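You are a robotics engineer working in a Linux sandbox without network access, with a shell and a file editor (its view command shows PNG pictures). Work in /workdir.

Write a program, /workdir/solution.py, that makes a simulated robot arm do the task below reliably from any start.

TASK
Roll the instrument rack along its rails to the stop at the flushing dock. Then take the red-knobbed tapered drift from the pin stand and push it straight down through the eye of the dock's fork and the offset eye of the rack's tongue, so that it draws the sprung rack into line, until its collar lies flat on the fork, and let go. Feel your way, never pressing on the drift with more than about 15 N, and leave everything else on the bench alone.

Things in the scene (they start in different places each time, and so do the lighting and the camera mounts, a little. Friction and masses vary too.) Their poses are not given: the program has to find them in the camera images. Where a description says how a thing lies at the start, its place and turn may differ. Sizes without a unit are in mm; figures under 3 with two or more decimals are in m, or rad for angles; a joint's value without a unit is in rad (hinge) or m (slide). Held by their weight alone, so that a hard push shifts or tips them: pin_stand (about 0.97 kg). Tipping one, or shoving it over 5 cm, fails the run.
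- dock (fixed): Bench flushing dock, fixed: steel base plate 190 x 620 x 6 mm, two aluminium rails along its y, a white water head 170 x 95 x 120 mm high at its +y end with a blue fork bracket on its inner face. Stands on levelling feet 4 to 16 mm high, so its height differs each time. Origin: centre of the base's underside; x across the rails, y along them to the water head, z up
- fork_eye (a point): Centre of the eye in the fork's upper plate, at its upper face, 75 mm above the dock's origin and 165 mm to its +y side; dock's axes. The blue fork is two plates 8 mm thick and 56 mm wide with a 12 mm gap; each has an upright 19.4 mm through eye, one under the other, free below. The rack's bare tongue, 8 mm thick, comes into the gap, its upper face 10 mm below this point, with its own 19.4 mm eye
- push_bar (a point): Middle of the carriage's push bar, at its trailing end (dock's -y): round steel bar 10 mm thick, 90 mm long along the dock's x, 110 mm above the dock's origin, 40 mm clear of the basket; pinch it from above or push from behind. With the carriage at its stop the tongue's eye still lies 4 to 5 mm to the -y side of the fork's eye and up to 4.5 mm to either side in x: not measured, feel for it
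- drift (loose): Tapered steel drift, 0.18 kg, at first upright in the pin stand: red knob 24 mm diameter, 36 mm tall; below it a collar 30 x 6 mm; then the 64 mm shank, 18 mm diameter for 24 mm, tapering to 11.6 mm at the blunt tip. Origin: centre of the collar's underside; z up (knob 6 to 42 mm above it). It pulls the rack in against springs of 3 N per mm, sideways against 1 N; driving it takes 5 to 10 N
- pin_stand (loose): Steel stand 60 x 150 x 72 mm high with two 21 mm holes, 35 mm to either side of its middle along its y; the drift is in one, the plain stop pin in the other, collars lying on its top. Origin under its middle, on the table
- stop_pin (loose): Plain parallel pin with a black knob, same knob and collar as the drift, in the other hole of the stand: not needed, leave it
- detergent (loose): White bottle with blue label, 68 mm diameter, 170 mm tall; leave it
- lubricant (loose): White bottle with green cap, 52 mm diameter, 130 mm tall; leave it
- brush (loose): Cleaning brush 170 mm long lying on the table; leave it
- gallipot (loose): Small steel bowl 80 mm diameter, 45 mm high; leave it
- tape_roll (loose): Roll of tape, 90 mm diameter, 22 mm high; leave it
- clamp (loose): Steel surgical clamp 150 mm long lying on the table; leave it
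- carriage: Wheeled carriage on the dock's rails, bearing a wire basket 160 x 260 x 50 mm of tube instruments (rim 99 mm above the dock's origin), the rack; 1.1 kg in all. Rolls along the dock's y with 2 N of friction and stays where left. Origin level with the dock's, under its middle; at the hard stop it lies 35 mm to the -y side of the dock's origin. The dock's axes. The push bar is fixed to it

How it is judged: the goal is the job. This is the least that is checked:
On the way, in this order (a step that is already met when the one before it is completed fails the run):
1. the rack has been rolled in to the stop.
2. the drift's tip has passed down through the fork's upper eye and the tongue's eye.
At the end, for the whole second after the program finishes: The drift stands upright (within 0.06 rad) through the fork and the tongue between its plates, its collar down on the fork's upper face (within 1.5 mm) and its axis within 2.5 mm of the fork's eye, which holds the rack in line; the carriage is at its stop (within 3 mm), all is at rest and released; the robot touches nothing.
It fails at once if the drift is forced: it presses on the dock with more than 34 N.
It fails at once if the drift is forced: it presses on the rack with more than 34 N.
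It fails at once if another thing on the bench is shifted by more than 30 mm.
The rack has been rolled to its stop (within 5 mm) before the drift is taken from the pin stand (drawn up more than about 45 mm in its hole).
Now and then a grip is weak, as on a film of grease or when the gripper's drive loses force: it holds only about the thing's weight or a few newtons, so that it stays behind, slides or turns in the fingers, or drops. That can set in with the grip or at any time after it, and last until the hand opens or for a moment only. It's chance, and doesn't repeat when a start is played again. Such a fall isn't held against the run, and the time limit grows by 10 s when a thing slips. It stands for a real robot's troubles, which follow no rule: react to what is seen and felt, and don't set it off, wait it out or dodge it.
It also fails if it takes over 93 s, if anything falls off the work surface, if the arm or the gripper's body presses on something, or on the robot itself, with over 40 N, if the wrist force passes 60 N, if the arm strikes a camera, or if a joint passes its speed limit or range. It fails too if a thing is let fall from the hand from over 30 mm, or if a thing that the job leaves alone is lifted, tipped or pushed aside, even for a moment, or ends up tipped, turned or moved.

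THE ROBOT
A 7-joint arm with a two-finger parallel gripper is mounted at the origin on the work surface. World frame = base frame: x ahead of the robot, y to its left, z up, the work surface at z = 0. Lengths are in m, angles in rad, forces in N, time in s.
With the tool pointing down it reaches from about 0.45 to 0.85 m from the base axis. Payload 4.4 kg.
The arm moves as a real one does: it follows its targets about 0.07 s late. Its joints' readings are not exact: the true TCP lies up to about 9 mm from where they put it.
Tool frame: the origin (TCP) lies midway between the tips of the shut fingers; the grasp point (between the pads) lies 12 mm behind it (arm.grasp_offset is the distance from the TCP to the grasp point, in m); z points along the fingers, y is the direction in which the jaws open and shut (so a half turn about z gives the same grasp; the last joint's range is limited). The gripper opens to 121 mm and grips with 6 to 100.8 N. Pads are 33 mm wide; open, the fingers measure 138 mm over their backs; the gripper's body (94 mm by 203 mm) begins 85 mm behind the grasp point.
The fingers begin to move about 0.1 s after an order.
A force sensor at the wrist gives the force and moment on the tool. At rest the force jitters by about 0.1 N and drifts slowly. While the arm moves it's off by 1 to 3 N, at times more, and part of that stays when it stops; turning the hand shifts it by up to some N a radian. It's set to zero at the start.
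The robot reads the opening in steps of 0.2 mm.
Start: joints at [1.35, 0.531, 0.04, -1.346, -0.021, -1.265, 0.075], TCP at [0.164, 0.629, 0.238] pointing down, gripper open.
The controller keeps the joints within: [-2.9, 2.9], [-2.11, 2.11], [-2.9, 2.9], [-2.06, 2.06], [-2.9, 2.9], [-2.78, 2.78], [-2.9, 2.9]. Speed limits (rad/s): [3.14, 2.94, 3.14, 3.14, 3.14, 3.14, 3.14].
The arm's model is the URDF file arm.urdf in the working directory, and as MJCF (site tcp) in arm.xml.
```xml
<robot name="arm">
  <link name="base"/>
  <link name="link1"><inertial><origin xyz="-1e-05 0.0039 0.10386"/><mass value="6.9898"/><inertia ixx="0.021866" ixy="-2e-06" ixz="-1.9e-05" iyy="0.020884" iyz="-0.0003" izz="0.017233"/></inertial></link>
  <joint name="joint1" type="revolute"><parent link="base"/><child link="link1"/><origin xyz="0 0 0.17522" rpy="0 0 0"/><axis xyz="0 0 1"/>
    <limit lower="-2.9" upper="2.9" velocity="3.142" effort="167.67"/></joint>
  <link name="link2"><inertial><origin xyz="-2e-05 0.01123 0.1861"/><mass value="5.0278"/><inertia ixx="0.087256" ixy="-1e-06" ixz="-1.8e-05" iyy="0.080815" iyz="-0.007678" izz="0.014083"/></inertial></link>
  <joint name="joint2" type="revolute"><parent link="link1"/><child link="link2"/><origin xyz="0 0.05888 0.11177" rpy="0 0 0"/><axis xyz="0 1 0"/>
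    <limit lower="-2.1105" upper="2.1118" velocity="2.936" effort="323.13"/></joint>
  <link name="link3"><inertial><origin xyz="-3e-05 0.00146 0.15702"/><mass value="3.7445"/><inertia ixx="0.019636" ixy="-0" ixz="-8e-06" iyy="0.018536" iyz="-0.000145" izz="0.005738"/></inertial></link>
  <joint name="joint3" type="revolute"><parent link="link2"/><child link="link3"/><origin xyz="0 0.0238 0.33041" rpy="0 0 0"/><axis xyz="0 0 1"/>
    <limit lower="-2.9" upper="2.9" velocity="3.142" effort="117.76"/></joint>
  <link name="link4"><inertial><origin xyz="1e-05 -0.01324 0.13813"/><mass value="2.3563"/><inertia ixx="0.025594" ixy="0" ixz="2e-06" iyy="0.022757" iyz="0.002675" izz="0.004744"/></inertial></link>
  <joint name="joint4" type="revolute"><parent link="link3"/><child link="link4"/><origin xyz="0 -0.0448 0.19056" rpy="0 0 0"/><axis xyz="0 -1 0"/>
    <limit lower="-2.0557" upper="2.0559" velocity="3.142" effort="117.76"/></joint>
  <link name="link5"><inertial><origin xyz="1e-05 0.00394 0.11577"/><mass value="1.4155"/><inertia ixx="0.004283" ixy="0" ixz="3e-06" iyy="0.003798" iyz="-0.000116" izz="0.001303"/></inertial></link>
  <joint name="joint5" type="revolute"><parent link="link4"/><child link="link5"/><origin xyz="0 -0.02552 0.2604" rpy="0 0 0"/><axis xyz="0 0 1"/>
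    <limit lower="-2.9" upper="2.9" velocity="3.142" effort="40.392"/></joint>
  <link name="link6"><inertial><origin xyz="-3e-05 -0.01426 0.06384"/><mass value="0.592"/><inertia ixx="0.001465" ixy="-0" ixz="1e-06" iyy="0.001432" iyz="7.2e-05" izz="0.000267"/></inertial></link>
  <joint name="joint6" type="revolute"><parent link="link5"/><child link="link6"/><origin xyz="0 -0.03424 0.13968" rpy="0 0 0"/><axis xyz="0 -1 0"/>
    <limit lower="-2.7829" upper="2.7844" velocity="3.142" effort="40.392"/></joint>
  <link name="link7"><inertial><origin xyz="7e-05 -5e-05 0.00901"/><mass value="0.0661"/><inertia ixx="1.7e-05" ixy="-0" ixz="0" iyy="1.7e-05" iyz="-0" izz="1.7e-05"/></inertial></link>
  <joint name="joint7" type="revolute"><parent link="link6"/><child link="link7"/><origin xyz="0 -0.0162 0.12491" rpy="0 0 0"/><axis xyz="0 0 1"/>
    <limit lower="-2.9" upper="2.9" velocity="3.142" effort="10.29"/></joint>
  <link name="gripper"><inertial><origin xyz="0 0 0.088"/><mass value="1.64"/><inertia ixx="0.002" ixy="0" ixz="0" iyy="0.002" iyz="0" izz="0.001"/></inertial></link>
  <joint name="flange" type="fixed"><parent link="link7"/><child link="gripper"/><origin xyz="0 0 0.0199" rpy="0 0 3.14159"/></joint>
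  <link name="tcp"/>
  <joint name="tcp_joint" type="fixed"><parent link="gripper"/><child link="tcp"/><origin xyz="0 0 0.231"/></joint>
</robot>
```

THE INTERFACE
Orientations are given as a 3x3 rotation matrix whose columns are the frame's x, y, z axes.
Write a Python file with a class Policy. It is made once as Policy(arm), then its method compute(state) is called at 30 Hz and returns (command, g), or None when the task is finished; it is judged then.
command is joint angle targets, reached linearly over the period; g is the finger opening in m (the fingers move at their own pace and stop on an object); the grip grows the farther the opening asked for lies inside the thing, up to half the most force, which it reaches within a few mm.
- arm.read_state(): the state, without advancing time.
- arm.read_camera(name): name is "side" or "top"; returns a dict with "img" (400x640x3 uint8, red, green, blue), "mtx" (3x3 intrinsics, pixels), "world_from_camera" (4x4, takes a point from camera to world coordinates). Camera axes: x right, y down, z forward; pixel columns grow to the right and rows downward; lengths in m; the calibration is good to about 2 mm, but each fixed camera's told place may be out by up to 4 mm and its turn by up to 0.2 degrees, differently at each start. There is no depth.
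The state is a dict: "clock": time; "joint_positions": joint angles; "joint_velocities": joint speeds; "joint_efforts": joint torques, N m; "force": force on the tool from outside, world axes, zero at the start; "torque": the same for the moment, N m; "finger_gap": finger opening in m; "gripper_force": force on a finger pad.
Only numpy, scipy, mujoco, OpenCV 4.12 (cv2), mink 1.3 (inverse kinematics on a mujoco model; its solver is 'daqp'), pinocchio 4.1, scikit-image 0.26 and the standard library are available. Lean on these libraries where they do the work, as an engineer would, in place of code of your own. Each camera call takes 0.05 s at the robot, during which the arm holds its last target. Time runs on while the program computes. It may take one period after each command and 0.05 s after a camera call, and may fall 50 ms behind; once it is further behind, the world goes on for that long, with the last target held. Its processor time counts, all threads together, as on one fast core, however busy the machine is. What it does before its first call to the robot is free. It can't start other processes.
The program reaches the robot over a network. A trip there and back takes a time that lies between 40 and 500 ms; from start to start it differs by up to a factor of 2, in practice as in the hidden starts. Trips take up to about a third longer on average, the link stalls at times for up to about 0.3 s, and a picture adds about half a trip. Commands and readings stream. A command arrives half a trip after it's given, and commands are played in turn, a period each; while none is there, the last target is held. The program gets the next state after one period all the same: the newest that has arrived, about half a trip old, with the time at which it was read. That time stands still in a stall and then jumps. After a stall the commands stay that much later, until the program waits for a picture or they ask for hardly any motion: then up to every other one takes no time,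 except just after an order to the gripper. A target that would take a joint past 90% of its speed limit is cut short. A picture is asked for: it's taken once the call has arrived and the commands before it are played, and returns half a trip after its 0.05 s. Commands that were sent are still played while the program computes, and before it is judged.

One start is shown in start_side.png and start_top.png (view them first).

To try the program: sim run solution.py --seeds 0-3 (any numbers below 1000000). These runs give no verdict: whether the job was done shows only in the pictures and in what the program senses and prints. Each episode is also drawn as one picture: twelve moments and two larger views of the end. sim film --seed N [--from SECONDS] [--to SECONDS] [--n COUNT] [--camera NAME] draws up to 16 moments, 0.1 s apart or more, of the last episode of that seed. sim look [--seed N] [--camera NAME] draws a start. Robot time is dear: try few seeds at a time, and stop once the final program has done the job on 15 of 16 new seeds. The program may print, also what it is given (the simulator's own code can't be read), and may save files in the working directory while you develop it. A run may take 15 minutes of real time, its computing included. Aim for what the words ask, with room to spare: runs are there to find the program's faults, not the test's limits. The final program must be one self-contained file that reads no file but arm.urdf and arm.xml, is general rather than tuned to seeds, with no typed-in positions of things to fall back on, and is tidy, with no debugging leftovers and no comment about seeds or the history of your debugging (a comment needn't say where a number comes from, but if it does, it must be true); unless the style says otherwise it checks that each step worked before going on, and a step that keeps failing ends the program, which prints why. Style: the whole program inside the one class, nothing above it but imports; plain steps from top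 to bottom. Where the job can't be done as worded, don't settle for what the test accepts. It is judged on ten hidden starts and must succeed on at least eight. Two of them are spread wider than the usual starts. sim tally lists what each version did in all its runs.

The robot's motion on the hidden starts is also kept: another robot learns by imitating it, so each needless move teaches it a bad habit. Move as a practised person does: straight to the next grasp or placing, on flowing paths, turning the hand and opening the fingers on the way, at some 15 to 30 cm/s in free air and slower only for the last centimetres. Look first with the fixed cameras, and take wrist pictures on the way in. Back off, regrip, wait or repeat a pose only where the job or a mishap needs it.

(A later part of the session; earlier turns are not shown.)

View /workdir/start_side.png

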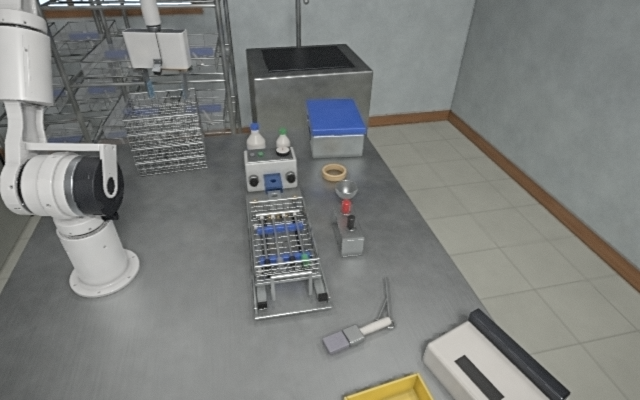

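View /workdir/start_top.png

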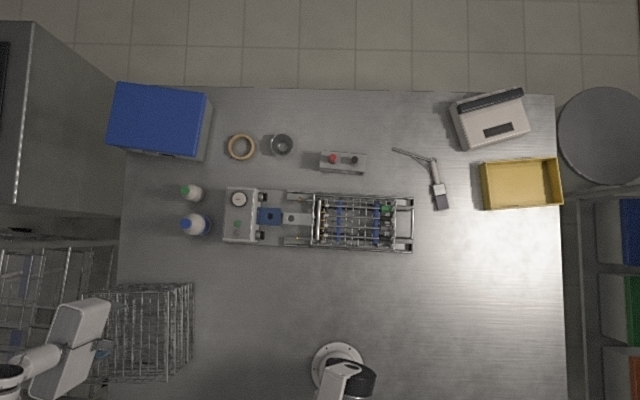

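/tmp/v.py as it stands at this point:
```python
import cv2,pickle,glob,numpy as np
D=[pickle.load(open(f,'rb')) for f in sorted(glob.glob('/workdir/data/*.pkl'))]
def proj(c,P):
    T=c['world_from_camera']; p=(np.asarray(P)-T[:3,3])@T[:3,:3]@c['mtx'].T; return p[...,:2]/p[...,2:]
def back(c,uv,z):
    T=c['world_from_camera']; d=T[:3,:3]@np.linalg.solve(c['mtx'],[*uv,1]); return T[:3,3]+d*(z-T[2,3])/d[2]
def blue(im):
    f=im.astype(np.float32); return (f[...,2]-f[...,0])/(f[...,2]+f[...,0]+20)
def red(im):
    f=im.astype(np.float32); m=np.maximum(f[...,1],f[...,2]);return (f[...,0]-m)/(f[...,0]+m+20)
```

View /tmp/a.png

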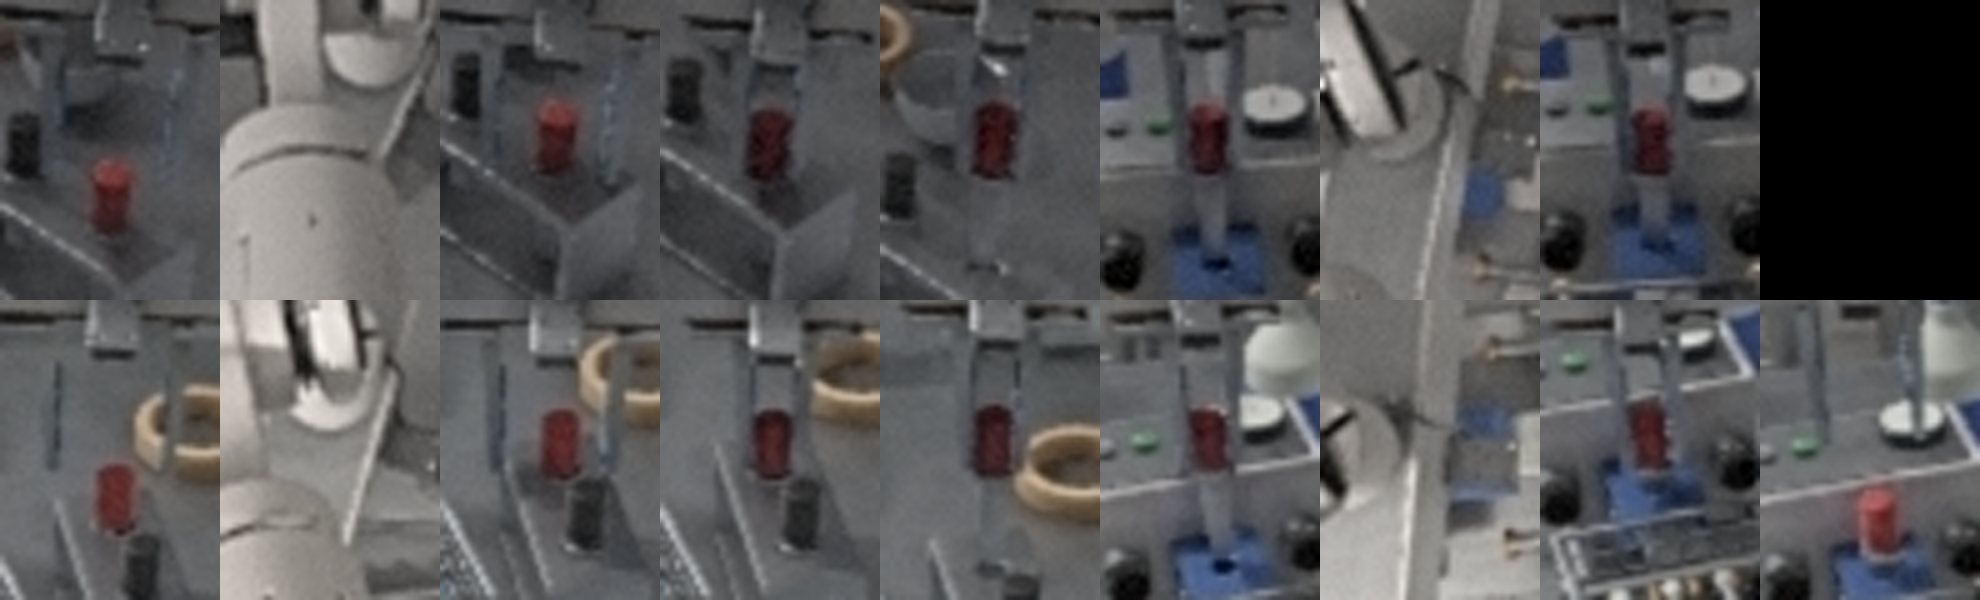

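```bash
cd /workdir; cat > solution.py <<'E'
import cv2
import mink
import mujoco
import numpy as np
from scipy.interpolate import BSpline


class Policy:
    """Rolls the rack to its stop, then draws it into line with the tapered drift.

    The job is a generator: each `yield` sends the present hand goal, hand yaw and
    finger opening for one control period. Units are m, rad, N and s.
    """

    DT = 1 / 30
    UP = np.array([0.0, 0.0, 1.0])
    TRIES = 4

    # Dock and rack. Places are in the dock's axes, from the fork's eye.
    EYE_HEIGHTS = (0.079, 0.091)
    EYE_RADIUS = 0.0097
    FORK_CENTRE = np.array([0.0, 0.003, 0.0])
    FORK_SIZE = (0.056, 0.076)
    RAIL_ENDS = np.array([[-0.074, -0.464, -0.05], [0.074, -0.464, -0.05]])
    STRIPS_AT_STOP = np.array([0.0, -0.2205, -0.005])   # midway between the blue strips
    STRIP_SIZE = (0.125, 0.016)
    STRIP_SPACING = 0.12
    HAND_AT_STOP = np.array([0.0, -0.4075, 0.013])      # shut fingers behind the push bar
    TONGUE_DEPTH = 0.010
    TONGUE_OFFSET = 0.0045

    # Drift. Its place is the middle of its knob.
    KNOB_RADIUS = 0.012
    KNOB_LENGTH = 0.036
    KNOB_OVER_COLLAR = 0.024
    SHANK = 0.064
    STAND_HEIGHT = 0.072
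    DRIFT_WEIGHT = 1.8

    # Hand.
    SHUT, GRIPPING, OPEN = 0.002, 0.016, 0.054
    GRIP_BELOW_KNOB = 0.006
    SEATING_FORCE = 12.5

    class Failure(Exception):
        """A step that can't be made to work."""

    def __init__(self, arm):
        self.arm = arm
        self.model = mujoco.MjModel.from_xml_path("arm.xml")
        self.data = mujoco.MjData(self.model)
        self.config = mink.Configuration(self.model)
        self.reach = mink.FrameTask("tcp", "site", position_cost=1.0, orientation_cost=0.5,
                                    lm_damping=1e-3)
        self.posture = mink.PostureTask(self.model, cost=[0, 0, 0.01, 0, 0, 0, 0])
        self.limits = [mink.ConfigurationLimit(self.model, min_distance_from_limits=0.015)]
        self.clock = None
        self.stale_ticks = 0
        self.steps = self.job()

    def compute(self, state):
        self.sense(state)
        try:
            next(self.steps)
        except StopIteration:
            return None
        except self.Failure as reason:
            print(f"Stopped: {reason}")
            return None
        return self.joint_targets(), self.opening

    # ------------------------------------------------------------------ the job

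    def job(self):
        self.start()
        self.survey()
        yield from self.roll_rack()

        knob, in_fork = self.knob_in_stand, False
        for _ in range(self.TRIES):
            holding = yield from self.grip_drift(knob)
            if holding and not in_fork:
                holding = yield from self.carry_to_fork()
                holding = holding and (yield from self.thread_eyes())
            seated = holding and (yield from self.drive_home())
            yield from self.let_go()
            knob, in_fork = self.find_drift()
            standing_proud = knob[2] - self.KNOB_OVER_COLLAR - self.eye[2]
            if seated and in_fork and standing_proud < 0.004:
                print("Done: the drift is seated in the fork.")
                return
            print(f"The drift is in the {'fork but not seated' if in_fork else 'stand'}; taking it again.")
        raise self.Failure("the drift would not go home")

    def start(self):
        self.config.update(self.joints)
        self.posture.set_target(self.joints)
        jaw = self.data.site("tcp").xmat.reshape(3, 3)[:, 1]
        self.goal = self.tcp
        self.yaw = np.arctan2(jaw[1], jaw[0])
        self.opening = self.gap

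    def survey(self):
        """Find the dock, the rack and the drift in one picture from each camera."""
        top, side = self.look("top"), self.look("side")
        strips, yaw = self.find_strips(top)
        eye = self.find_fork(top, strips, self.axes(yaw))

        # The black ends of the rails give the dock's turn more exactly.
        dark = -np.log(top["img"].mean(axis=2) + 10)
        ends = [self.match(top, dark, self.disc(eye + self.axes(yaw) @ end, 0.01), 0.02, self.UP)[0]
                for end in self.RAIL_ENDS]
        along = eye - np.mean(ends, axis=0)
        self.dock_yaw = np.arctan2(-along[0], along[1])
        self.dock = self.axes(self.dock_yaw)

        # The eye's height follows from where the side camera sees it.
        dark = -np.log(side["img"][..., 2] + 10.0)
        seen, _ = self.match(side, dark, self.disc(eye, self.EYE_RADIUS), 0.018, self.UP)
        rays = [self.ray(top, eye), self.ray(side, seen)]
        rise = (seen - eye)[1] / (rays[0][1] / rays[0][2] - rays[1][1] / rays[1][2])
        rise = np.clip(eye[2] + rise, *self.EYE_HEIGHTS) - eye[2]
        self.eye = eye + rays[0] / rays[0][2] * rise
        self.rack = self.rack_offset(top, strips)

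        # The cameras disagree by some mm: side pictures are shifted to agree at the eye.
        self.side_shift = self.project(side, seen) - self.project(side, self.eye)
        towards_camera = -self.ray(side, self.eye)
        self.drift_yaw = np.arctan2(towards_camera[0], -towards_camera[1])
        self.knob_in_stand = self.find_red_knob(top)
        self.stand_from_side = self.see_knob(side, self.knob_in_stand, 0.02)
        if self.stand_from_side is None:
            raise self.Failure("the side camera does not show the drift in the stand")

    def roll_rack(self):
        """Push the bar from behind with shut fingers until the stop is felt and seen."""
        along = self.dock[:, 1]
        stop = self.eye + self.dock @ self.HAND_AT_STOP
        touch = stop + along * self.rack[1]
        behind = touch - along * 0.035
        path = [self.eye + self.UP * 0.18, behind + self.UP * 0.13, behind, touch, stop - along * 0.013]
        yield from self.travel(path, yaw=self.dock_yaw, opening=self.SHUT, end_speed=0.015,
                               slow_end=(0.01 - self.rack[1], 0.08),
                               until=lambda: -self.force @ along > 12)
        for push in (6.0, 12.0, 18.0):
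            deadline = self.clock + 5
            while -self.force @ along < push and (self.goal - stop) @ along < 0.025 and self.clock < deadline:
                self.creep(along * 0.015, lead=0.003 + push / 3000)
                yield
            self.rack = self.rack_offset(self.look("top"), self.eye + self.dock @ self.STRIPS_AT_STOP)
            if -self.force @ along > push and self.rack[1] > -0.005:
                self.way_out = [self.tcp - along * 0.012, self.tcp - along * 0.012 + self.UP * 0.09]
                return
        raise self.Failure(f"the rack stays {-self.rack[1] * 1000:.0f} mm short of its stop")

    def grip_drift(self, knob):
        """Come down round the knob and shut the fingers, yielding to the one that touches first."""
        grasp = knob - self.UP * self.GRIP_BELOW_KNOB
        path = self.way_out + [grasp + self.UP * 0.1, grasp] if self.way_out else [grasp + self.UP * 0.04, grasp]
        self.way_out = []
        yield from self.travel(path, yaw=self.drift_yaw, opening=self.OPEN, slow_end=(0.035, 0.09),
                               until=lambda: self.force[2] > 10)
        if self.force[2] > 10:
            return False
        yield from self.wait(0.1)

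        jaw = self.axes(self.yaw)[:, 0]
        unloaded, shift, deadline = self.force, None, self.clock + 4
        while self.grip_force < 20 and self.gap > 0.02 and self.clock < deadline:
            push = (self.force - unloaded) @ jaw
            if shift is None and self.grip_force < 0.1:
                unloaded = 0.8 * unloaded + 0.2 * self.force
            elif shift is None and abs(push) > 0.3:
                shift = np.sign(push) * max(self.gap / 2 - self.KNOB_RADIUS, 0)
            step = np.clip(shift or 0.0, -0.025 * self.DT, 0.025 * self.DT)
            shift = shift and shift - step
            self.goal = self.goal + jaw * step
            if self.stale_ticks < 2:
                self.opening = max(self.GRIPPING, self.opening - 0.025 * self.DT)
            yield
        self.opening = self.GRIPPING
        yield from self.wait(0.1)
        self.knob_from_tcp = knob - self.tcp
        self.unloaded = unloaded - self.UP * self.DRIFT_WEIGHT
        return self.holding()

    def carry_to_fork(self):
        """Draw the drift out of the stand and bring its tip over the eye."""
        over = self.tcp_over_eye()
        path = [self.goal + self.UP * 0.07, self.goal + self.UP * 0.15,
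                over + self.UP * 0.075, over + self.UP * 0.022]
        yield from self.travel(path, slow_start=(0.03, 0.08), slow_end=(0.015, 0.08),
                               until=lambda: not self.holding() or self.force[2] > 8)
        return self.holding()

    def thread_eyes(self):
        """Line the drift up by sight, then feel its tip through the fork's eye and the tongue's."""
        tongue = self.dock @ [np.clip(self.rack[0], -0.0045, 0.0045), -self.TONGUE_OFFSET, 0]
        to_tongue = np.arctan2(tongue[1], tongue[0])
        for _ in range(self.TRIES):
            yield from self.wait(0.1)
            side = self.look("side")
            knob = self.see_knob(side, self.tcp + self.knob_from_tcp, 0.03)
            if knob is None or not self.holding():
                return False
            self.knob_from_tcp = knob - self.tcp
            self.unloaded = self.force
            aim = self.tcp_over_eye() + 0.15 * tongue
            yield from self.travel([aim + self.UP * 0.009, aim + self.UP * 0.004], speed=0.06,
                                   end_speed=0.009, until=lambda: self.load()[2] > 4)

            on_fork = on_tongue = 0.0
            deadline = self.clock + 14
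            while self.holding() and self.clock < deadline:
                depth, press = self.depth(), self.load()[2]
                if depth > self.TONGUE_DEPTH + 0.005 and press < 4:
                    return True
                resting = press > 2.2
                if depth > self.TONGUE_DEPTH / 2 and (resting or on_tongue):
                    # On the tongue: sweep along the wall of the fork's eye.
                    on_tongue += self.DT * resting
                    swing = min(0.6 * on_tongue, 2.2) * np.sin(1.3 * on_tongue)
                    slide = self.heading(to_tongue + swing) * 0.006
                elif resting:
                    # On the fork: spiral outwards.
                    on_fork += self.DT
                    slide = self.heading(to_tongue + np.pi + 4.2 * np.sqrt(on_fork) - 1.5) * 0.008
                else:
                    # Inside the fork's eye: lean towards the tongue's.
                    slide = self.heading(to_tongue) * 0.0045 * (depth > 0.0025)
                self.press(slide, np.clip(0.0006 * (4 - press), -0.003, 1) if resting else 0.008)
                yield
            if not self.holding():
                return False
            yield from self.travel([self.goal + self.UP * (self.depth() + 0.022)], speed=0.08)
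        raise self.Failure("the drift's tip does not find the eyes")

    def drive_home(self):
        """Press the drift down, giving way sideways, until its collar is felt on the fork."""
        deadline = self.clock + 15
        while self.holding() and self.clock < deadline:
            to_go = self.SHANK - self.depth()
            spare = self.SEATING_FORCE + self.DRIFT_WEIGHT - self.load()[2]
            if spare < 0 and to_go < 0.005:
                return True
            if to_go < -0.016:
                break
            speed = np.clip(1.5 * (to_go - 0.002), 0.004, 0.018)
            self.press(np.zeros(3), min(speed, 0.0022 * (spare + 1)))
            yield
        return False

    def let_go(self):
        """Open the fingers and rise clear of the knob."""
        self.goal = self.tcp if self.holding() else self.goal
        self.opening = self.OPEN
        deadline = self.clock + 2
        while self.gap < self.OPEN - 0.015:
            if self.clock > deadline:
                raise self.Failure("the fingers do not open")
            yield
        clear = self.eye[2] + 0.11
        if self.goal[2] < clear:
            yield from self.travel([np.append(self.goal[:2], clear)], speed=0.2)

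    def find_drift(self):
        """Where the drift stands now, and whether that is in the fork."""
        side = self.look("side")
        seated = self.eye + self.UP * self.KNOB_OVER_COLLAR
        knob = self.see_knob(side, seated + self.UP * 0.02, 0.03)
        if knob is not None and np.linalg.norm((knob - seated)[:2]) < 0.006:
            return knob, True
        knob = self.see_knob(side, self.knob_in_stand, 0.03)
        if knob is not None and abs(knob[2] - self.stand_from_side[2]) < 0.008:
            return self.knob_in_stand + (knob - self.stand_from_side) * [1, 1, 0], False
        raise self.Failure("the drift has fallen and stands neither in the fork nor in the stand")

    # ------------------------------------------------------------------ sensing

    def sense(self, state):
        self.stale_ticks = self.stale_ticks + 1 if state["clock"] == self.clock else 0
        self.clock = state["clock"]
        self.joints = np.array(state["joint_positions"])
        self.force = np.array(state["force"])
        self.gap = state["finger_gap"]
        self.grip_force = state["gripper_force"]
        self.data.qpos[:] = self.joints
        mujoco.mj_kinematics(self.model, self.data)
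        self.tcp = self.data.site("tcp").xpos.copy()

    def look(self, camera):
        picture = self.arm.read_camera(camera)
        self.sense(self.arm.read_state())
        return picture

    def holding(self):
        return 0.02 < self.gap < 0.032

    def load(self):
        """The force on the held drift, its weight apart."""
        return self.force - self.unloaded

    def tcp_over_eye(self):
        """Where the hand is when the drift's tip is at the centre of the fork's eye."""
        return self.eye + self.UP * (self.SHANK + self.KNOB_OVER_COLLAR) - self.knob_from_tcp

    def depth(self):
        """How far the drift's tip is below the fork's upper face."""
        return self.tcp_over_eye()[2] - self.tcp[2]

    # ------------------------------------------------------------------ moving

    def joint_targets(self):
        jaw, ahead, _ = self.axes(self.yaw).T
        hand = mink.SO3.from_matrix(np.column_stack([ahead, jaw, -self.UP]))
        self.reach.set_target(mink.SE3.from_rotation_and_translation(hand, self.goal))
        for _ in range(2):
            velocity = mink.solve_ik(self.config, [self.reach, self.posture], self.DT, "daqp",
                                     damping=1e-6, limits=self.limits)
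            self.config.integrate_inplace(velocity, self.DT)
        return self.config.q.copy()

    def wait(self, seconds):
        for _ in range(round(seconds / self.DT)):
            yield

    def travel(self, via, yaw=None, opening=None, speed=0.29, end_speed=0.0,
               slow_start=(0, 0), slow_end=(0, 0), until=lambda: False):
        """Flow past the via points to the last one, turning the hand and moving the fingers on the way.

        slow_start and slow_end are (length, speed). The move breaks off when until() is true.
        """
        points = np.array([self.goal, *via])
        degree = min(2, len(via))
        knots = np.r_[np.zeros(degree), np.linspace(0, 1, len(points) - degree + 1), np.ones(degree)]
        curve = BSpline(knots, points, degree)(np.linspace(0, 1, 300))
        chords = np.diff(curve, axis=0)
        lengths = np.linalg.norm(chords, axis=1) + 1e-9
        covered = np.r_[0, np.cumsum(lengths)]
        bend = np.linalg.norm(np.diff(chords / lengths[:, None], axis=0), axis=1) / lengths[1:]

        # Speed limits along the curve, eased so as to accelerate and brake gently.
        limit = np.r_[0, np.minimum(speed, np.sqrt(0.7 / (bend + 1e-6))), end_speed]
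        for distance, (length, slow) in ((covered, slow_start), (covered[-1] - covered, slow_end)):
            limit = np.where(distance < length, np.minimum(limit, slow), limit)
        speeds = np.sqrt(np.min(limit ** 2 + 2 * 0.5 * np.abs(covered[:, None] - covered), axis=1))
        times = np.r_[0, np.cumsum(2 * lengths / (speeds[1:] + speeds[:-1]))]

        first = np.array([self.yaw, self.opening])
        last = np.array([self.yaw if yaw is None else yaw, self.opening if opening is None else opening])
        for time in np.linspace(0, times[-1], int(times[-1] / self.DT) + 2)[1:]:
            if until():
                if np.linalg.norm(self.force) > 8:
                    self.goal = self.tcp
                return
            self.goal = np.array([np.interp(time, times, axis) for axis in curve.T])
            share = min(1.0, time / times[-1] / 0.7)
            self.yaw, self.opening = first + (last - first) * share ** 2 * (3 - 2 * share)
            yield

    def creep(self, velocity, lead):
        """Advance the goal, unless the readings have stalled or the hand lags by more than lead."""
        lagging = (self.goal - self.tcp) @ velocity > lead * np.linalg.norm(velocity)
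        if self.stale_ticks < 2 and not lagging:
            self.goal = self.goal + velocity * self.DT

    def press(self, slide, sink):
        """Move the held drift sideways and down, giving way to sideways force."""
        sideways = self.load() * [1, 1, 0]
        sideways *= max(0.0, 1 - 0.4 / (np.linalg.norm(sideways) + 1e-9))
        self.creep(slide + 0.0016 * sideways, lead=0.004)
        self.creep(-self.UP * sink, lead=0.0025 + 0.12 * abs(sink))

    # ------------------------------------------------------------------ seeing

    def find_strips(self, top):
        """Search the bench for the rack's two blue strips; gives their middle and the rack's turn."""
        step, half = 0.004, 27
        xs, ys = np.arange(0.15, 0.95, step), np.arange(-0.6, 0.6, step)
        height = np.mean(self.EYE_HEIGHTS) + self.STRIPS_AT_STOP[2]
        plane = np.dstack([*np.meshgrid(xs, ys), np.full((len(ys), len(xs)), height)])
        blue = self.sample(top, self.blueness(top), plane)
        grid = np.dstack(np.meshgrid(*[np.arange(-half, half + 1) * step] * 2))
        best = (-np.inf,)
        for yaw in np.arange(-0.8, 0.8, 0.03):
            x, y = np.abs(grid @ self.axes(yaw)[:2, :2]).transpose(2, 0, 1)
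            outside = np.maximum(x - self.STRIP_SIZE[0] / 2,
                                 np.abs(y - self.STRIP_SPACING / 2) - self.STRIP_SIZE[1] / 2)
            scores = cv2.matchTemplate(blue, self.contrast(outside < 0, outside < 0.016), cv2.TM_CCORR)
            _, score, _, (column, row) = cv2.minMaxLoc(scores)
            if score > best[0]:
                best = score, plane[row + half, column + half], yaw
        if best[0] < 0.03:
            raise self.Failure("the rack is not to be seen")
        return best[1:]

    def find_fork(self, top, strips, dock):
        """The fork's eye, from the blue outline ahead of the rack and the dark hole in it."""
        guess = strips - dock @ self.STRIPS_AT_STOP + dock[:, 1] * 0.06 + dock @ self.FORK_CENTRE
        centre, score = self.match(top, self.blueness(top), self.plate(guess, dock, self.FORK_SIZE), 0.07, self.UP)
        if score < 0.03:
            raise self.Failure("the fork is not to be seen")
        by_outline = centre - dock @ self.FORK_CENTRE
        dark = -np.log(top["img"][..., 2] + 10.0)
        by_hole, _ = self.match(top, dark, self.disc(by_outline, self.EYE_RADIUS), 0.006, self.UP)
        return by_outline + dock @ ((by_hole - by_outline) @ dock * [0.3, 0.6, 0])

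    def rack_offset(self, top, strips):
        """How far the rack lies from its place at the stop, in the dock's axes."""
        at_stop = self.eye + self.dock @ self.STRIPS_AT_STOP
        strips = np.append(strips[:2], at_stop[2])
        blue = self.blueness(top)
        found = [self.match(top, blue, self.plate(strips + self.dock[:, 1] * side * self.STRIP_SPACING / 2,
                                                  self.dock, self.STRIP_SIZE), 0.04, self.UP)[0]
                 for side in (-1, 1)]
        return (np.mean(found, axis=0) - at_stop) @ self.dock

    def find_red_knob(self, top):
        """Search the bench for the drift's knob as it stands in the pin stand."""
        xs, ys = np.arange(0.3, 0.95, 0.003), np.arange(-0.5, 0.55, 0.003)
        height = self.STAND_HEIGHT + self.KNOB_OVER_COLLAR
        plane = np.dstack([*np.meshgrid(xs, ys), np.full((len(ys), len(xs)), height)])
        red = self.redness(top)
        _, _, _, (column, row) = cv2.minMaxLoc(cv2.blur(self.sample(top, red, plane), (7, 7)))
        knob, score = self.match(top, red, self.knob_shape(plane[row, column]), 0.01, self.UP)
        if score < 0.04:
            raise self.Failure("the drift is not to be seen")
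        return knob

    def see_knob(self, side, expected, reach):
        """The upright knob in a side picture, taken to be as far off as expected; None if absent."""
        side = dict(side, mtx=side["mtx"] + np.outer([*self.side_shift, 0], [0, 0, 1]))
        facing = self.ray(side, expected) * [1, 1, 0]
        knob, score = self.match(side, self.redness(side), self.knob_shape(expected), reach, facing)
        return knob if score > 0.05 else None

    def match(self, picture, feature, shape, reach, normal):
        """Slide a convex shape's silhouette over a feature image to where it stands out most.

        Gives the shape's centre, moved within the plane of the given normal, and its contrast.
        """
        centre = shape.mean(axis=0)
        pose, lens = picture["world_from_camera"], picture["mtx"]
        pixel = self.project(picture, centre)
        zoom = 6
        outline = (self.project(picture, shape) - pixel) * zoom
        rim = round(1.7 * zoom)
        half = int(np.abs(outline).max()) + rim + 1
        inside = np.zeros((2 * half + 1,) * 2, np.uint8)
        cv2.fillConvexPoly(inside, cv2.convexHull(np.int32(np.round((outline + half) * 16))), 1, shift=4)
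        around = cv2.dilate(inside, cv2.getStructuringElement(cv2.MORPH_ELLIPSE, (2 * rim + 1,) * 2))

        slack = round(reach * lens[0, 0] / np.linalg.norm(centre - pose[:3, 3]) * zoom)
        corner = pixel - (half + slack) / zoom
        patch = cv2.warpAffine(np.float32(feature), np.column_stack([np.eye(2) / zoom, corner]),
                               (2 * (half + slack) + 1,) * 2, flags=cv2.INTER_CUBIC | cv2.WARP_INVERSE_MAP)
        scores = cv2.matchTemplate(patch, self.contrast(inside > 0, around > 0), cv2.TM_CCORR)
        _, score, _, place = cv2.minMaxLoc(scores)

        ray = pose[:3, :3] @ np.linalg.solve(lens, [*(pixel + (np.array(place) - slack) / zoom), 1])
        return pose[:3, 3] + ray * ((centre - pose[:3, 3]) @ normal) / (ray @ normal), score

    def sample(self, picture, feature, points):
        pixels = np.float32(self.project(picture, points))
        return cv2.remap(feature, pixels[..., 0], pixels[..., 1], cv2.INTER_LINEAR)

    @staticmethod
    def contrast(inside, around):
        """A filter that gives the mean inside a shape less the mean of the band round it."""
        band = around & ~inside
        return np.float32(inside / inside.sum() - band / band.sum())

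    @staticmethod
    def balanced(picture):
        """The red, green and blue planes, with the light's tint taken out."""
        image = np.float32(picture["img"])
        tint = np.median((image[::8, ::8] + 1) / (image[::8, ::8, 1:2] + 1), axis=(0, 1))
        return (image / tint).transpose(2, 0, 1)

    def blueness(self, picture):
        red, _, blue = self.balanced(picture)
        return np.clip((blue - red) / (blue + red + 20), 0, 0.2)

    def redness(self, picture):
        """High on red, but not on orange or brown."""
        red, green, blue = self.balanced(picture)
        return np.clip((red - green - 2 * np.maximum(green - blue, 0)) / (red + green + 20), 0, 0.25)

    # ------------------------------------------------------------------ geometry

    @staticmethod
    def heading(angle):
        return np.array([np.cos(angle), np.sin(angle), 0.0])

    def axes(self, yaw):
        return np.column_stack([self.heading(yaw), self.heading(yaw + np.pi / 2), self.UP])

    def disc(self, centre, radius):
        return np.array([centre + radius * self.heading(angle) for angle in np.arange(24) * np.pi / 12])

    @staticmethod
    def plate(centre, axes, size):
        return centre + (np.array([[-1, -1], [-1, 1], [1, 1], [1, -1]]) * size / 2) @ axes[:, :2].T

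    def knob_shape(self, centre):
        half = self.UP * self.KNOB_LENGTH / 2
        return np.vstack([self.disc(centre - half, self.KNOB_RADIUS), self.disc(centre + half, self.KNOB_RADIUS)])

    @staticmethod
    def project(picture, points):
        pose = picture["world_from_camera"]
        image = (points - pose[:3, 3]) @ pose[:3, :3] @ picture["mtx"].T
        return image[..., :2] / image[..., 2:]

    @staticmethod
    def ray(picture, point):
        return point - picture["world_from_camera"][:3, 3]
E
cat > /tmp/t.py <<'E'
import sys,time; sys.path[:0]=['/workdir','/tmp']
from v import *
from solution import Policy
np.set_printoptions(precision=1,suppress=True,linewidth=200,floatmode='fixed',sign=' ')
class A:
    def __init__(s,d): s.d=d
    def read_camera(s,n): return s.d[n]
    def read_state(s): return s.d['st']
class P(Policy):
    def match(s,*a):
        r=super().match(*a); s.M.append((*r,a[2].mean(0))); return r
T=[]
for i,d in enumerate(D):
    p=P(A(d)); p.M=[]; p.sense(d['st']); t=time.process_time(); p.survey(); t=time.process_time()-t
    M=p.M
    print(i,f'{t:.2f}',p.eye*1e3,f'{p.dock_yaw:.3f}','rack',p.rack[:2]*1e3,'hole-out',((M[1][0]-M[1][2])@p.dock)[:2]*1e3,'ends',(M[3][0]-M[2][0])@p.dock[:,:2]*1e3,'s-s',(M[6][0]-M[5][0])@p.dock[:,:2]*1e3,'knob',p.knob_in_stand[:2]*1e3,(p.stand_from_side-p.knob_in_stand)*1e3,' '.join(f'{m[1]:.2f}' for m in M))
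E
python /tmp/t.py
```

```text
0 0.27 [ 424.2  278.9   79.0] 0.127 rack [  2.1 -66.8] hole-out [-1.1 -0.4] ends [ 144.6    0.4] s-s [ -1.0 120.7] knob [ 618.8  100.5] [ 1.5 -0.4 -0.6] 0.11 0.55 0.36 0.46 0.50 0.07 0.07 0.13 0.14
1 0.36 [ 524.4  182.0   79.0] -0.136 rack [ -1.6 -46.6] hole-out [-1.1 -0.2] ends [ 146.7    0.9] s-s [ -2.4 121.3] knob [713.5 -15.1] [-1.0  0.4  2.3] 0.11 0.51 0.52 0.51 0.60 0.07 0.07 0.12 0.14
2 0.36 [ 469.7  185.4   90.7] -0.117 rack [  5.6 -53.9] hole-out [-0.2  1.6] ends [ 150.7    0.1] s-s [  15.8  120.1] knob [ 639.0   69.5] [-1.4  0.4 -0.1] 0.11 0.54 0.44 0.46 0.85 0.08 0.07 0.12 0.12
3 0.34 [ 476.7  214.6   88.1] -0.108 rack [  6.5 -45.8] hole-out [ 0.6 -0.5] ends [149.8  -1.2] s-s [  17.4  120.9] knob [710.5 -48.1] [-2.3  1.0 -2.2] 0.10 0.46 0.44 0.40 0.53 0.07 0.07 0.12 0.14
4 0.36 [ 505.7  202.0   85.2] -0.120 rack [  1.0 -56.4] hole-out [-2.8  0.8] ends [148.5  -0.3] s-s [  32.9  121.5] knob [ 673.4   98.1] [ 0.0 -0.0 -0.6] 0.11 0.17 0.58 0.59 0.42 0.06 0.07 0.12 0.12
5 0.37 [ 489.5  221.9   86.2] -0.061 rack [ -8.8 -76.8] hole-out [ 0.1 -1.1] ends [149.1  -0.7] s-s [-15.8 120.3] knob [711.7 -77.0] [ 0.9 -0.4  3.8] 0.09 0.49 0.45 0.46 0.59 0.07 0.08 0.12 0.13
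6 0.35 [ 446.2  194.1   87.3] -0.033 rack [ -2.5 -38.1] hole-out [-1.0 -1.1] ends [ 147.3    1.4] s-s [ -3.6 119.3] knob [ 609.0  119.4] [-1.5  0.4  4.9] 0.09 0.28 0.40 0.37 0.48 0.06 0.06 0.11 0.13
7 0.22 [ 438.9  231.0   79.6] 0.081 rack [ -1.4 -44.4] hole-out [-1.7 -1.0] ends [ 147.7    0.2] s-s [-32.3 120.0] knob [ 649.9 -180.9] [ 0.4 -0.2 -0.5] 0.13 0.27 0.76 0.65 0.36 0.06 0.07 0.13 0.14
8 0.23 [ 479.2  225.9   89.9] -0.070 rack [-19.9 -66.9] hole-out [ 3.3 -0.7] ends [148.6  -0.9] s-s [ -0.1 120.3] knob [ 679.4   74.9] [-2.0  0.7  4.8] 0.10 0.39 0.53 0.41 0.41 0.07 0.08 0.15 0.13
9 0.38 [ 473.4  187.5   83.9] 0.075 rack [ -5.1 -49.9] hole-out [-0.5  0.0] ends [ 148.8    1.4] s-s [-13.0 119.3] knob [ 700.3 -109.5] [-0.8  0.4  0.4] 0.12 0.51 0.48 0.43 0.38 0.07 0.07 0.12 0.13
10 0.38 [ 463.0  197.7   88.9] -0.035 rack [  6.1 -53.3] hole-out [-1.1  0.5] ends [148.9  -0.5] s-s [  16.6  120.5] knob [ 709.3   54.0] [-1.0  0.4  7.2] 0.10 0.39 0.49 0.56 0.35 0.06 0.06 0.12 0.12
11 0.37 [ 497.2  227.0   85.3] -0.067 rack [  0.8 -74.3] hole-out [-0.2  4.9] ends [147.9  -0.3] s-s [   1.6  120.6] knob [ 709.3   82.6] [-0.3  0.1 -3.1] 0.08 0.37 0.45 0.41 0.67 0.07 0.07 0.12 0.14
12 0.47 [ 459.2  199.0   88.5] -0.133 rack [ -4.2 -71.5] hole-out [-2.2 -0.3] ends [ 146.7    1.0] s-s [-33.8 120.4] knob [ 630.6    4.5] [-0.0  0.0  3.6] 0.11 0.24 0.68 0.61 0.31 0.07 0.08 0.13 0.14
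13 0.42 [ 462.4  233.6   79.4] -0.089 rack [ 18.3 -63.0] hole-out [ 1.7 -1.4] ends [147.5  -1.4] s-s [ -0.3 118.5] knob [ 712.3   38.1] [-1.7  0.7 -1.4] 0.12 0.39 0.87 0.79 0.34 0.07 0.08 0.12 0.14
14 0.40 [ 462.9  192.1   82.2] 0.106 rack [-12.1 -53.1] hole-out [ 1.4 -2.3] ends [149.2  -1.0] s-s [   0.7  121.4] knob [ 664.4   35.6] [ 1.0 -0.4 -3.0] 0.11 0.25 0.69 0.70 0.48 0.06 0.08 0.14 0.14
15 0.36 [ 469.0  187.0   79.0] 0.080 rack [-12.8 -60.8] hole-out [ 1.6 -0.7] ends [146.6  -0.1] s-s [ -0.1 119.3] knob [ 713.4   44.9] [-1.9  0.7  0.4] 0.09 0.43 0.50 0.59 0.43 0.06 0.06 0.09 0.14
16 0.48 [ 463.0  196.4   81.7] 0.098 rack [  4.9 -59.1] hole-out [-0.8  4.4] ends [ 150.9    1.1] s-s [   3.9  120.2] knob [ 689.5   48.4] [ 0.8 -0.3  1.9] 0.08 0.35 0.34 0.31 0.68 0.06 0.06 0.11 0.13
17 0.51 [ 449.7  180.7   79.0] -0.042 rack [ -5.4 -52.7] hole-out [-0.5 -1.6] ends [146.0  -1.1] s-s [  14.3  118.6] knob [ 623.5    2.9] [-0.9  0.3  1.1] 0.12 0.48 1.29 1.03 0.43 0.07 0.08 0.13 0.13
18 0.38 [ 477.3  214.2   85.3] -0.118 rack [ 17.1 -38.1] hole-out [-2.0 -1.3] ends [ 147.8    0.6] s-s [ -0.0 120.7] knob [631.9 -46.4] [-1.4  0.5  3.4] 0.11 0.25 0.42 0.52 0.43 0.07 0.08 0.13 0.14
19 0.40 [ 480.0  231.0   80.8] -0.119 rack [  2.1 -63.7] hole-out [ 0.7 -1.0] ends [145.9  -0.5] s-s [ -0.8 117.7] knob [672.0 -78.4] [-0.6  0.2 -3.1] 0.12 0.43 0.69 0.85 0.37 0.05 0.06 0.12 0.15
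```

```bash
cd /workdir; python - <<'E'
s=open('solution.py').read()
a=s.index("        at_stop = self.eye + self.dock @ self.STRIPS_AT_STOP\n"); b=s.index("    def find_red_knob")
s=s[:a]+'''        at_stop = self.eye + self.dock @ self.STRIPS_AT_STOP
        guess = (strips - at_stop) @ self.dock[:, 1]
        x, y = np.meshgrid(np.arange(-45, 46) * 0.002, guess + np.arange(-55, 56) * 0.002)
        blue = self.sample(top, self.blueness(top), at_stop + np.dstack([x, y]) @ self.dock[:, :2].T)
        weight = np.clip(blue - 0.04, 0, 0.08)
        if weight.mean() < 0.002:
            raise self.Failure("the rack is not to be seen")
        return np.array([np.average(x, weights=weight), np.average(y, weights=weight)])

'''+s[b:]
s=s.replace("np.arange(-0.8, 0.8, 0.03)","np.arange(-0.8, 0.8, 0.04)")
open('solution.py','w').write(s)
E
sed -i "s/,'s-s',(M\[6\]\[0\]-M\[5\]\[0\])@p.dock\[:,:2\]\*1e3//" /tmp/t.py; python /tmp/t.py | cut -c1-75
cat > dev/tail.py <<'E'

import pickle, time as _t
_Base = Policy
class Policy(_Base):
    def __init__(s, arm):
        s.log=[]; s.pics=[]; s.tag='start'; s.ev=[]; s.ticks=0
        super().__init__(arm)
    def look(s,n):
        p=super().look(n); s.pics.append((s.tag,n,p,s.tcp,s.clock)); return p
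    def see_knob(s,side,e,r):
        k=super().see_knob(side,e,r)
        if s.tag!='start': s.ev.append(f'{s.clock:.1f} see {s.tag} '+('none' if k is None else str(np.round((k-e)*1e3,1))))
        return k
    def compute(s,st):
        r=super().compute(st)
        try: dp=s.depth()
        except Exception: dp=0
        s.log.append((s.tag,s.clock,s.goal.copy(),s.tcp,s.force,st['torque'],s.opening,s.gap,s.grip_force,s.joints,dp))
        if r is None:
            info={k:v for k,v in vars(s).items() if isinstance(v,(np.ndarray,float))}
            name=f'{_t.time():.2f}'
            pickle.dump((s.log,s.pics,info),open(f'/workdir/logs/{name}.pkl','wb'))
            print('log',name); print('\n'.join(s.ev))
        return r
def _wrap(n):
    def f(s,*a,**k):
        s.tag=n; i=len(s.log); t=s.clock
        r=yield from getattr(_Base,n)(s,*a,**k)
        F=np.array([l[4] for l in s.log[i:]] or [s.force])
        m=f'{s.clock:.1f} {n} {r} ({s.clock-t:.1f}s) Fxy {np.linalg.norm(F[:,:2],axis=1).max():.1f} Fz {F[:,2].min():.1f}..{F[:,2].max():.1f}'
        if n=='roll_rack': m+=f' rack {np.round(s.rack*1e3,1)} stop {(s.tcp-s.eye-s.dock@s.HAND_AT_STOP)@s.dock[:,1]*1e3:.1f}'
        if n=='grip_drift': m+=f' held {np.round(s.knob_from_tcp*1e3,1)} grip {s.grip_force:.0f}'
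        if n in('thread_eyes','drive_home'): m+=f' err {np.round((s.tcp-s.tcp_over_eye())@s.dock*1e3,1)} mingrip {min([l[8] for l in s.log[i:]] or [0]):.0f}'
        s.ev.append(m)
        return r
    setattr(Policy,n,f)
for _n in 'roll_rack grip_drift carry_to_fork thread_eyes drive_home let_go'.split(): _wrap(_n)
E
cat > dev/run.sh <<'E'
cd /workdir; cat solution.py dev/tail.py $2 > dev/logged.py; sim run dev/logged.py --seeds $1
E
bash dev/run.sh 0-3
```

```text
0 0.13 [ 424.0  278.9   79.0] 0.127 rack [  0.9 -67.7] hole-out [-0.5  0.0]
1 0.35 [ 524.2  181.5   79.0] -0.136 rack [  0.2 -47.6] hole-out [-0.5 -0.1
2 0.26 [ 469.8  185.3   90.7] -0.118 rack [ -1.2 -52.3] hole-out [-0.3  2.1
3 0.25 [ 476.7  214.7   88.1] -0.109 rack [  0.8 -48.4] hole-out [ 0.6 -0.5
4 0.35 [ 505.6  202.2   85.2] -0.119 rack [  1.3 -62.5] hole-out [-2.8  0.8
5 0.26 [ 489.4  221.4   86.9] -0.061 rack [ -1.0 -77.8] hole-out [ 0.1 -1.1
6 0.24 [ 446.1  194.0   87.3] -0.033 rack [ -0.6 -41.7] hole-out [-1.0 -0.6
7 0.18 [ 438.8  231.1   79.6] 0.081 rack [ -3.0 -47.3] hole-out [-1.7 -1.6]
8 0.23 [ 479.6  226.3   89.4] -0.071 rack [ -3.1 -72.7] hole-out [ 3.3 -0.7
9 0.25 [ 473.3  187.4   83.9] 0.076 rack [  1.1 -50.3] hole-out [-0.5  0.0]
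10 0.13 [ 463.1  197.7   88.9] -0.036 rack [  0.1 -53.2] hole-out [-1.6  0.
11 0.23 [ 497.5  227.1   85.3] -0.067 rack [  2.8 -75.4] hole-out [-0.8  4.
12 0.25 [ 459.0  199.2   88.5] -0.132 rack [ -3.8 -74.3] hole-out [-2.2 -0.
13 0.28 [ 462.4  233.5   79.4] -0.089 rack [  3.0 -66.1] hole-out [ 1.2 -1.
14 0.25 [ 463.2  192.5   82.2] 0.106 rack [  2.5 -56.1] hole-out [ 1.4 -2.3
15 0.26 [ 469.3  186.8   79.0] 0.080 rack [  2.4 -58.9] hole-out [ 1.0 -0.6
16 0.37 [ 462.9  196.4   81.7] 0.099 rack [  3.7 -60.4] hole-out [-0.3  3.8
17 0.24 [ 449.5  180.9   79.0] -0.042 rack [  3.5 -52.4] hole-out [-0.5 -1.
18 0.25 [ 477.7  214.4   84.7] -0.119 rack [ -1.4 -44.3] hole-out [-2.0 -1.
19 0.28 [ 480.0  231.2   80.8] -0.119 rack [  2.6 -63.1] hole-out [ 0.7 -1.
seed 0: ran (24.01 s, 0.07 s of it while the program computed)
  peaks (forces smoothed over 0.04 s; joint_speed as a share of its limit): {'wrist_N': 16.65, 'joint_speed': 0.21}
  printed:
    Done: the drift is seated in the fork.
    log 1799219261.96
    6.9 roll_rack None (6.7s) Fxy 4.8 Fz -1.5..2.3 rack [-0.9  0.2] stop 3.3
    11.1 grip_drift True (4.2s) Fxy 10.4 Fz -1.9..1.3 held [-3.4 -0.   5.3] grip 50
    13.6 carry_to_fork True (2.5s) Fxy 1.9 Fz -4.2..4.4
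    13.8 see thread_eyes [ 2.5 -0.4  1. ]
    16.9 thread_eyes True (3.3s) Fxy 3.6 Fz -3.0..0.6 err [ -0.7  -5.9 -15.2] mingrip 50
    21.2 drive_home True (4.3s) Fxy 4.1 Fz 0.3..9.2 err [  1.6  -2.4 -64. ] mingrip 50
    22.4 let_go None (1.2s) Fxy 2.6 Fz -1.3..17.2
    22.7 see let_go [  2.1  -0.3 -18.2]
seed 1: ran (23.71 s, 0.07 s of it while the program computed)
  peaks (forces smoothed over 0.04 s; joint_speed as a share of its limit): {'wrist_N': 19.44, 'joint_speed': 0.25}
  printed:
    Done: the drift is seated in the fork.
    log 1799219260.58
    6.6 roll_rack None (6.4s) Fxy 5.6 Fz -1.9..2.4 rack [ 2.1 -0.2] stop -1.5
    10.6 grip_drift True (4.0s) Fxy 11.7 Fz -3.7..6.5 held [-4.8 -0.7  5.8] grip 50
    13.2 carry_to_fork True (2.5s) Fxy 2.7 Fz -3.9..6.1
    13.4 see thread_eyes [ 3.1 -0.1 -0.9]
    16.5 thread_eyes True (3.3s) Fxy 4.3 Fz -2.7..1.2 err [  2.6  -5.5 -15.1] mingrip 50
    20.9 drive_home True (4.4s) Fxy 4.8 Fz -0.6..10.1 err [  1.4  -1.5 -64.3] mingrip 50
    22.2 let_go None (1.2s) Fxy 3.0 Fz -1.1..20.1
    22.4 see let_go [  2.1  -0.1 -18.8]
seed 2: ran (24.62 s, 0.07 s of it while the program computed)
  peaks (forces smoothed over 0.04 s; joint_speed as a share of its limit): {'wrist_N': 21.21, 'joint_speed': 0.23}
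  printed:
    Done: the drift is seated in the fork.
    log 1799219264.28
    7.0 roll_rack None (6.6s) Fxy 4.4 Fz -1.9..2.2 rack [-1.6  1.7] stop 2.3
    11.3 grip_drift True (4.3s) Fxy 12.4 Fz -2.6..1.6 held [-0.2 -0.   6. ] grip 50
    13.6 carry_to_fork True (2.3s) Fxy 2.4 Fz -4.5..0.0
    13.9 see thread_eyes [-0.4  0.   2.9]
    17.1 thread_eyes True (3.5s) Fxy 4.2 Fz -2.9..1.0 err [ -1.9  -5.5 -15. ] mingrip 50
    21.7 drive_home True (4.6s) Fxy 4.9 Fz -0.3..9.7 err [ -0.4  -1.1 -64.4] mingrip 50
    23.0 let_go None (1.3s) Fxy 3.3 Fz -1.4..22.2
    23.3 see let_go [  0.5  -0.1 -24.1]
seed 3: ran (25.07 s, 0.07 s of it while the program computed)
  peaks (forces smoothed over 0.04 s; joint_speed as a share of its limit): {'wrist_N': 22.24, 'joint_speed': 0.22}
  printed:
    Done: the drift is seated in the fork.
    log 1799219264.76
    7.4 roll_rack None (7.2s) Fxy 16.8 Fz -3.2..2.2 rack [ 3.  -4.3] stop 5.9
    11.6 grip_drift True (4.1s) Fxy 21.7 Fz -6.9..8.0 held [-3.2  0.2  4.9] grip 50
    14.4 carry_to_fork True (2.9s) Fxy 3.6 Fz -4.2..6.6
    14.7 see thread_eyes [ 2.5 -0.2 -0.1]
    18.0 thread_eyes True (3.6s) Fxy 3.3 Fz -3.1..0.2 err [  3.7  -5.  -15.1] mingrip 50
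    22.3 drive_home True (4.3s) Fxy 5.0 Fz -1.0..12.1 err [  1.1  -2.  -64.4] mingrip 50
    23.6 let_go None (1.2s) Fxy 3.2 Fz -1.5..17.6
    23.7 see let_go [ -2.    0.2 -20.2]
seed 0 drawn, picture: /workdir/pics/film_26_0.png
seed 1 drawn, picture: /workdir/pics/film_26_1.png
seed 2 drawn, picture: /workdir/pics/film_26_2.png
seed 3 drawn, picture: /workdir/pics/film_26_3.png
4 run
```

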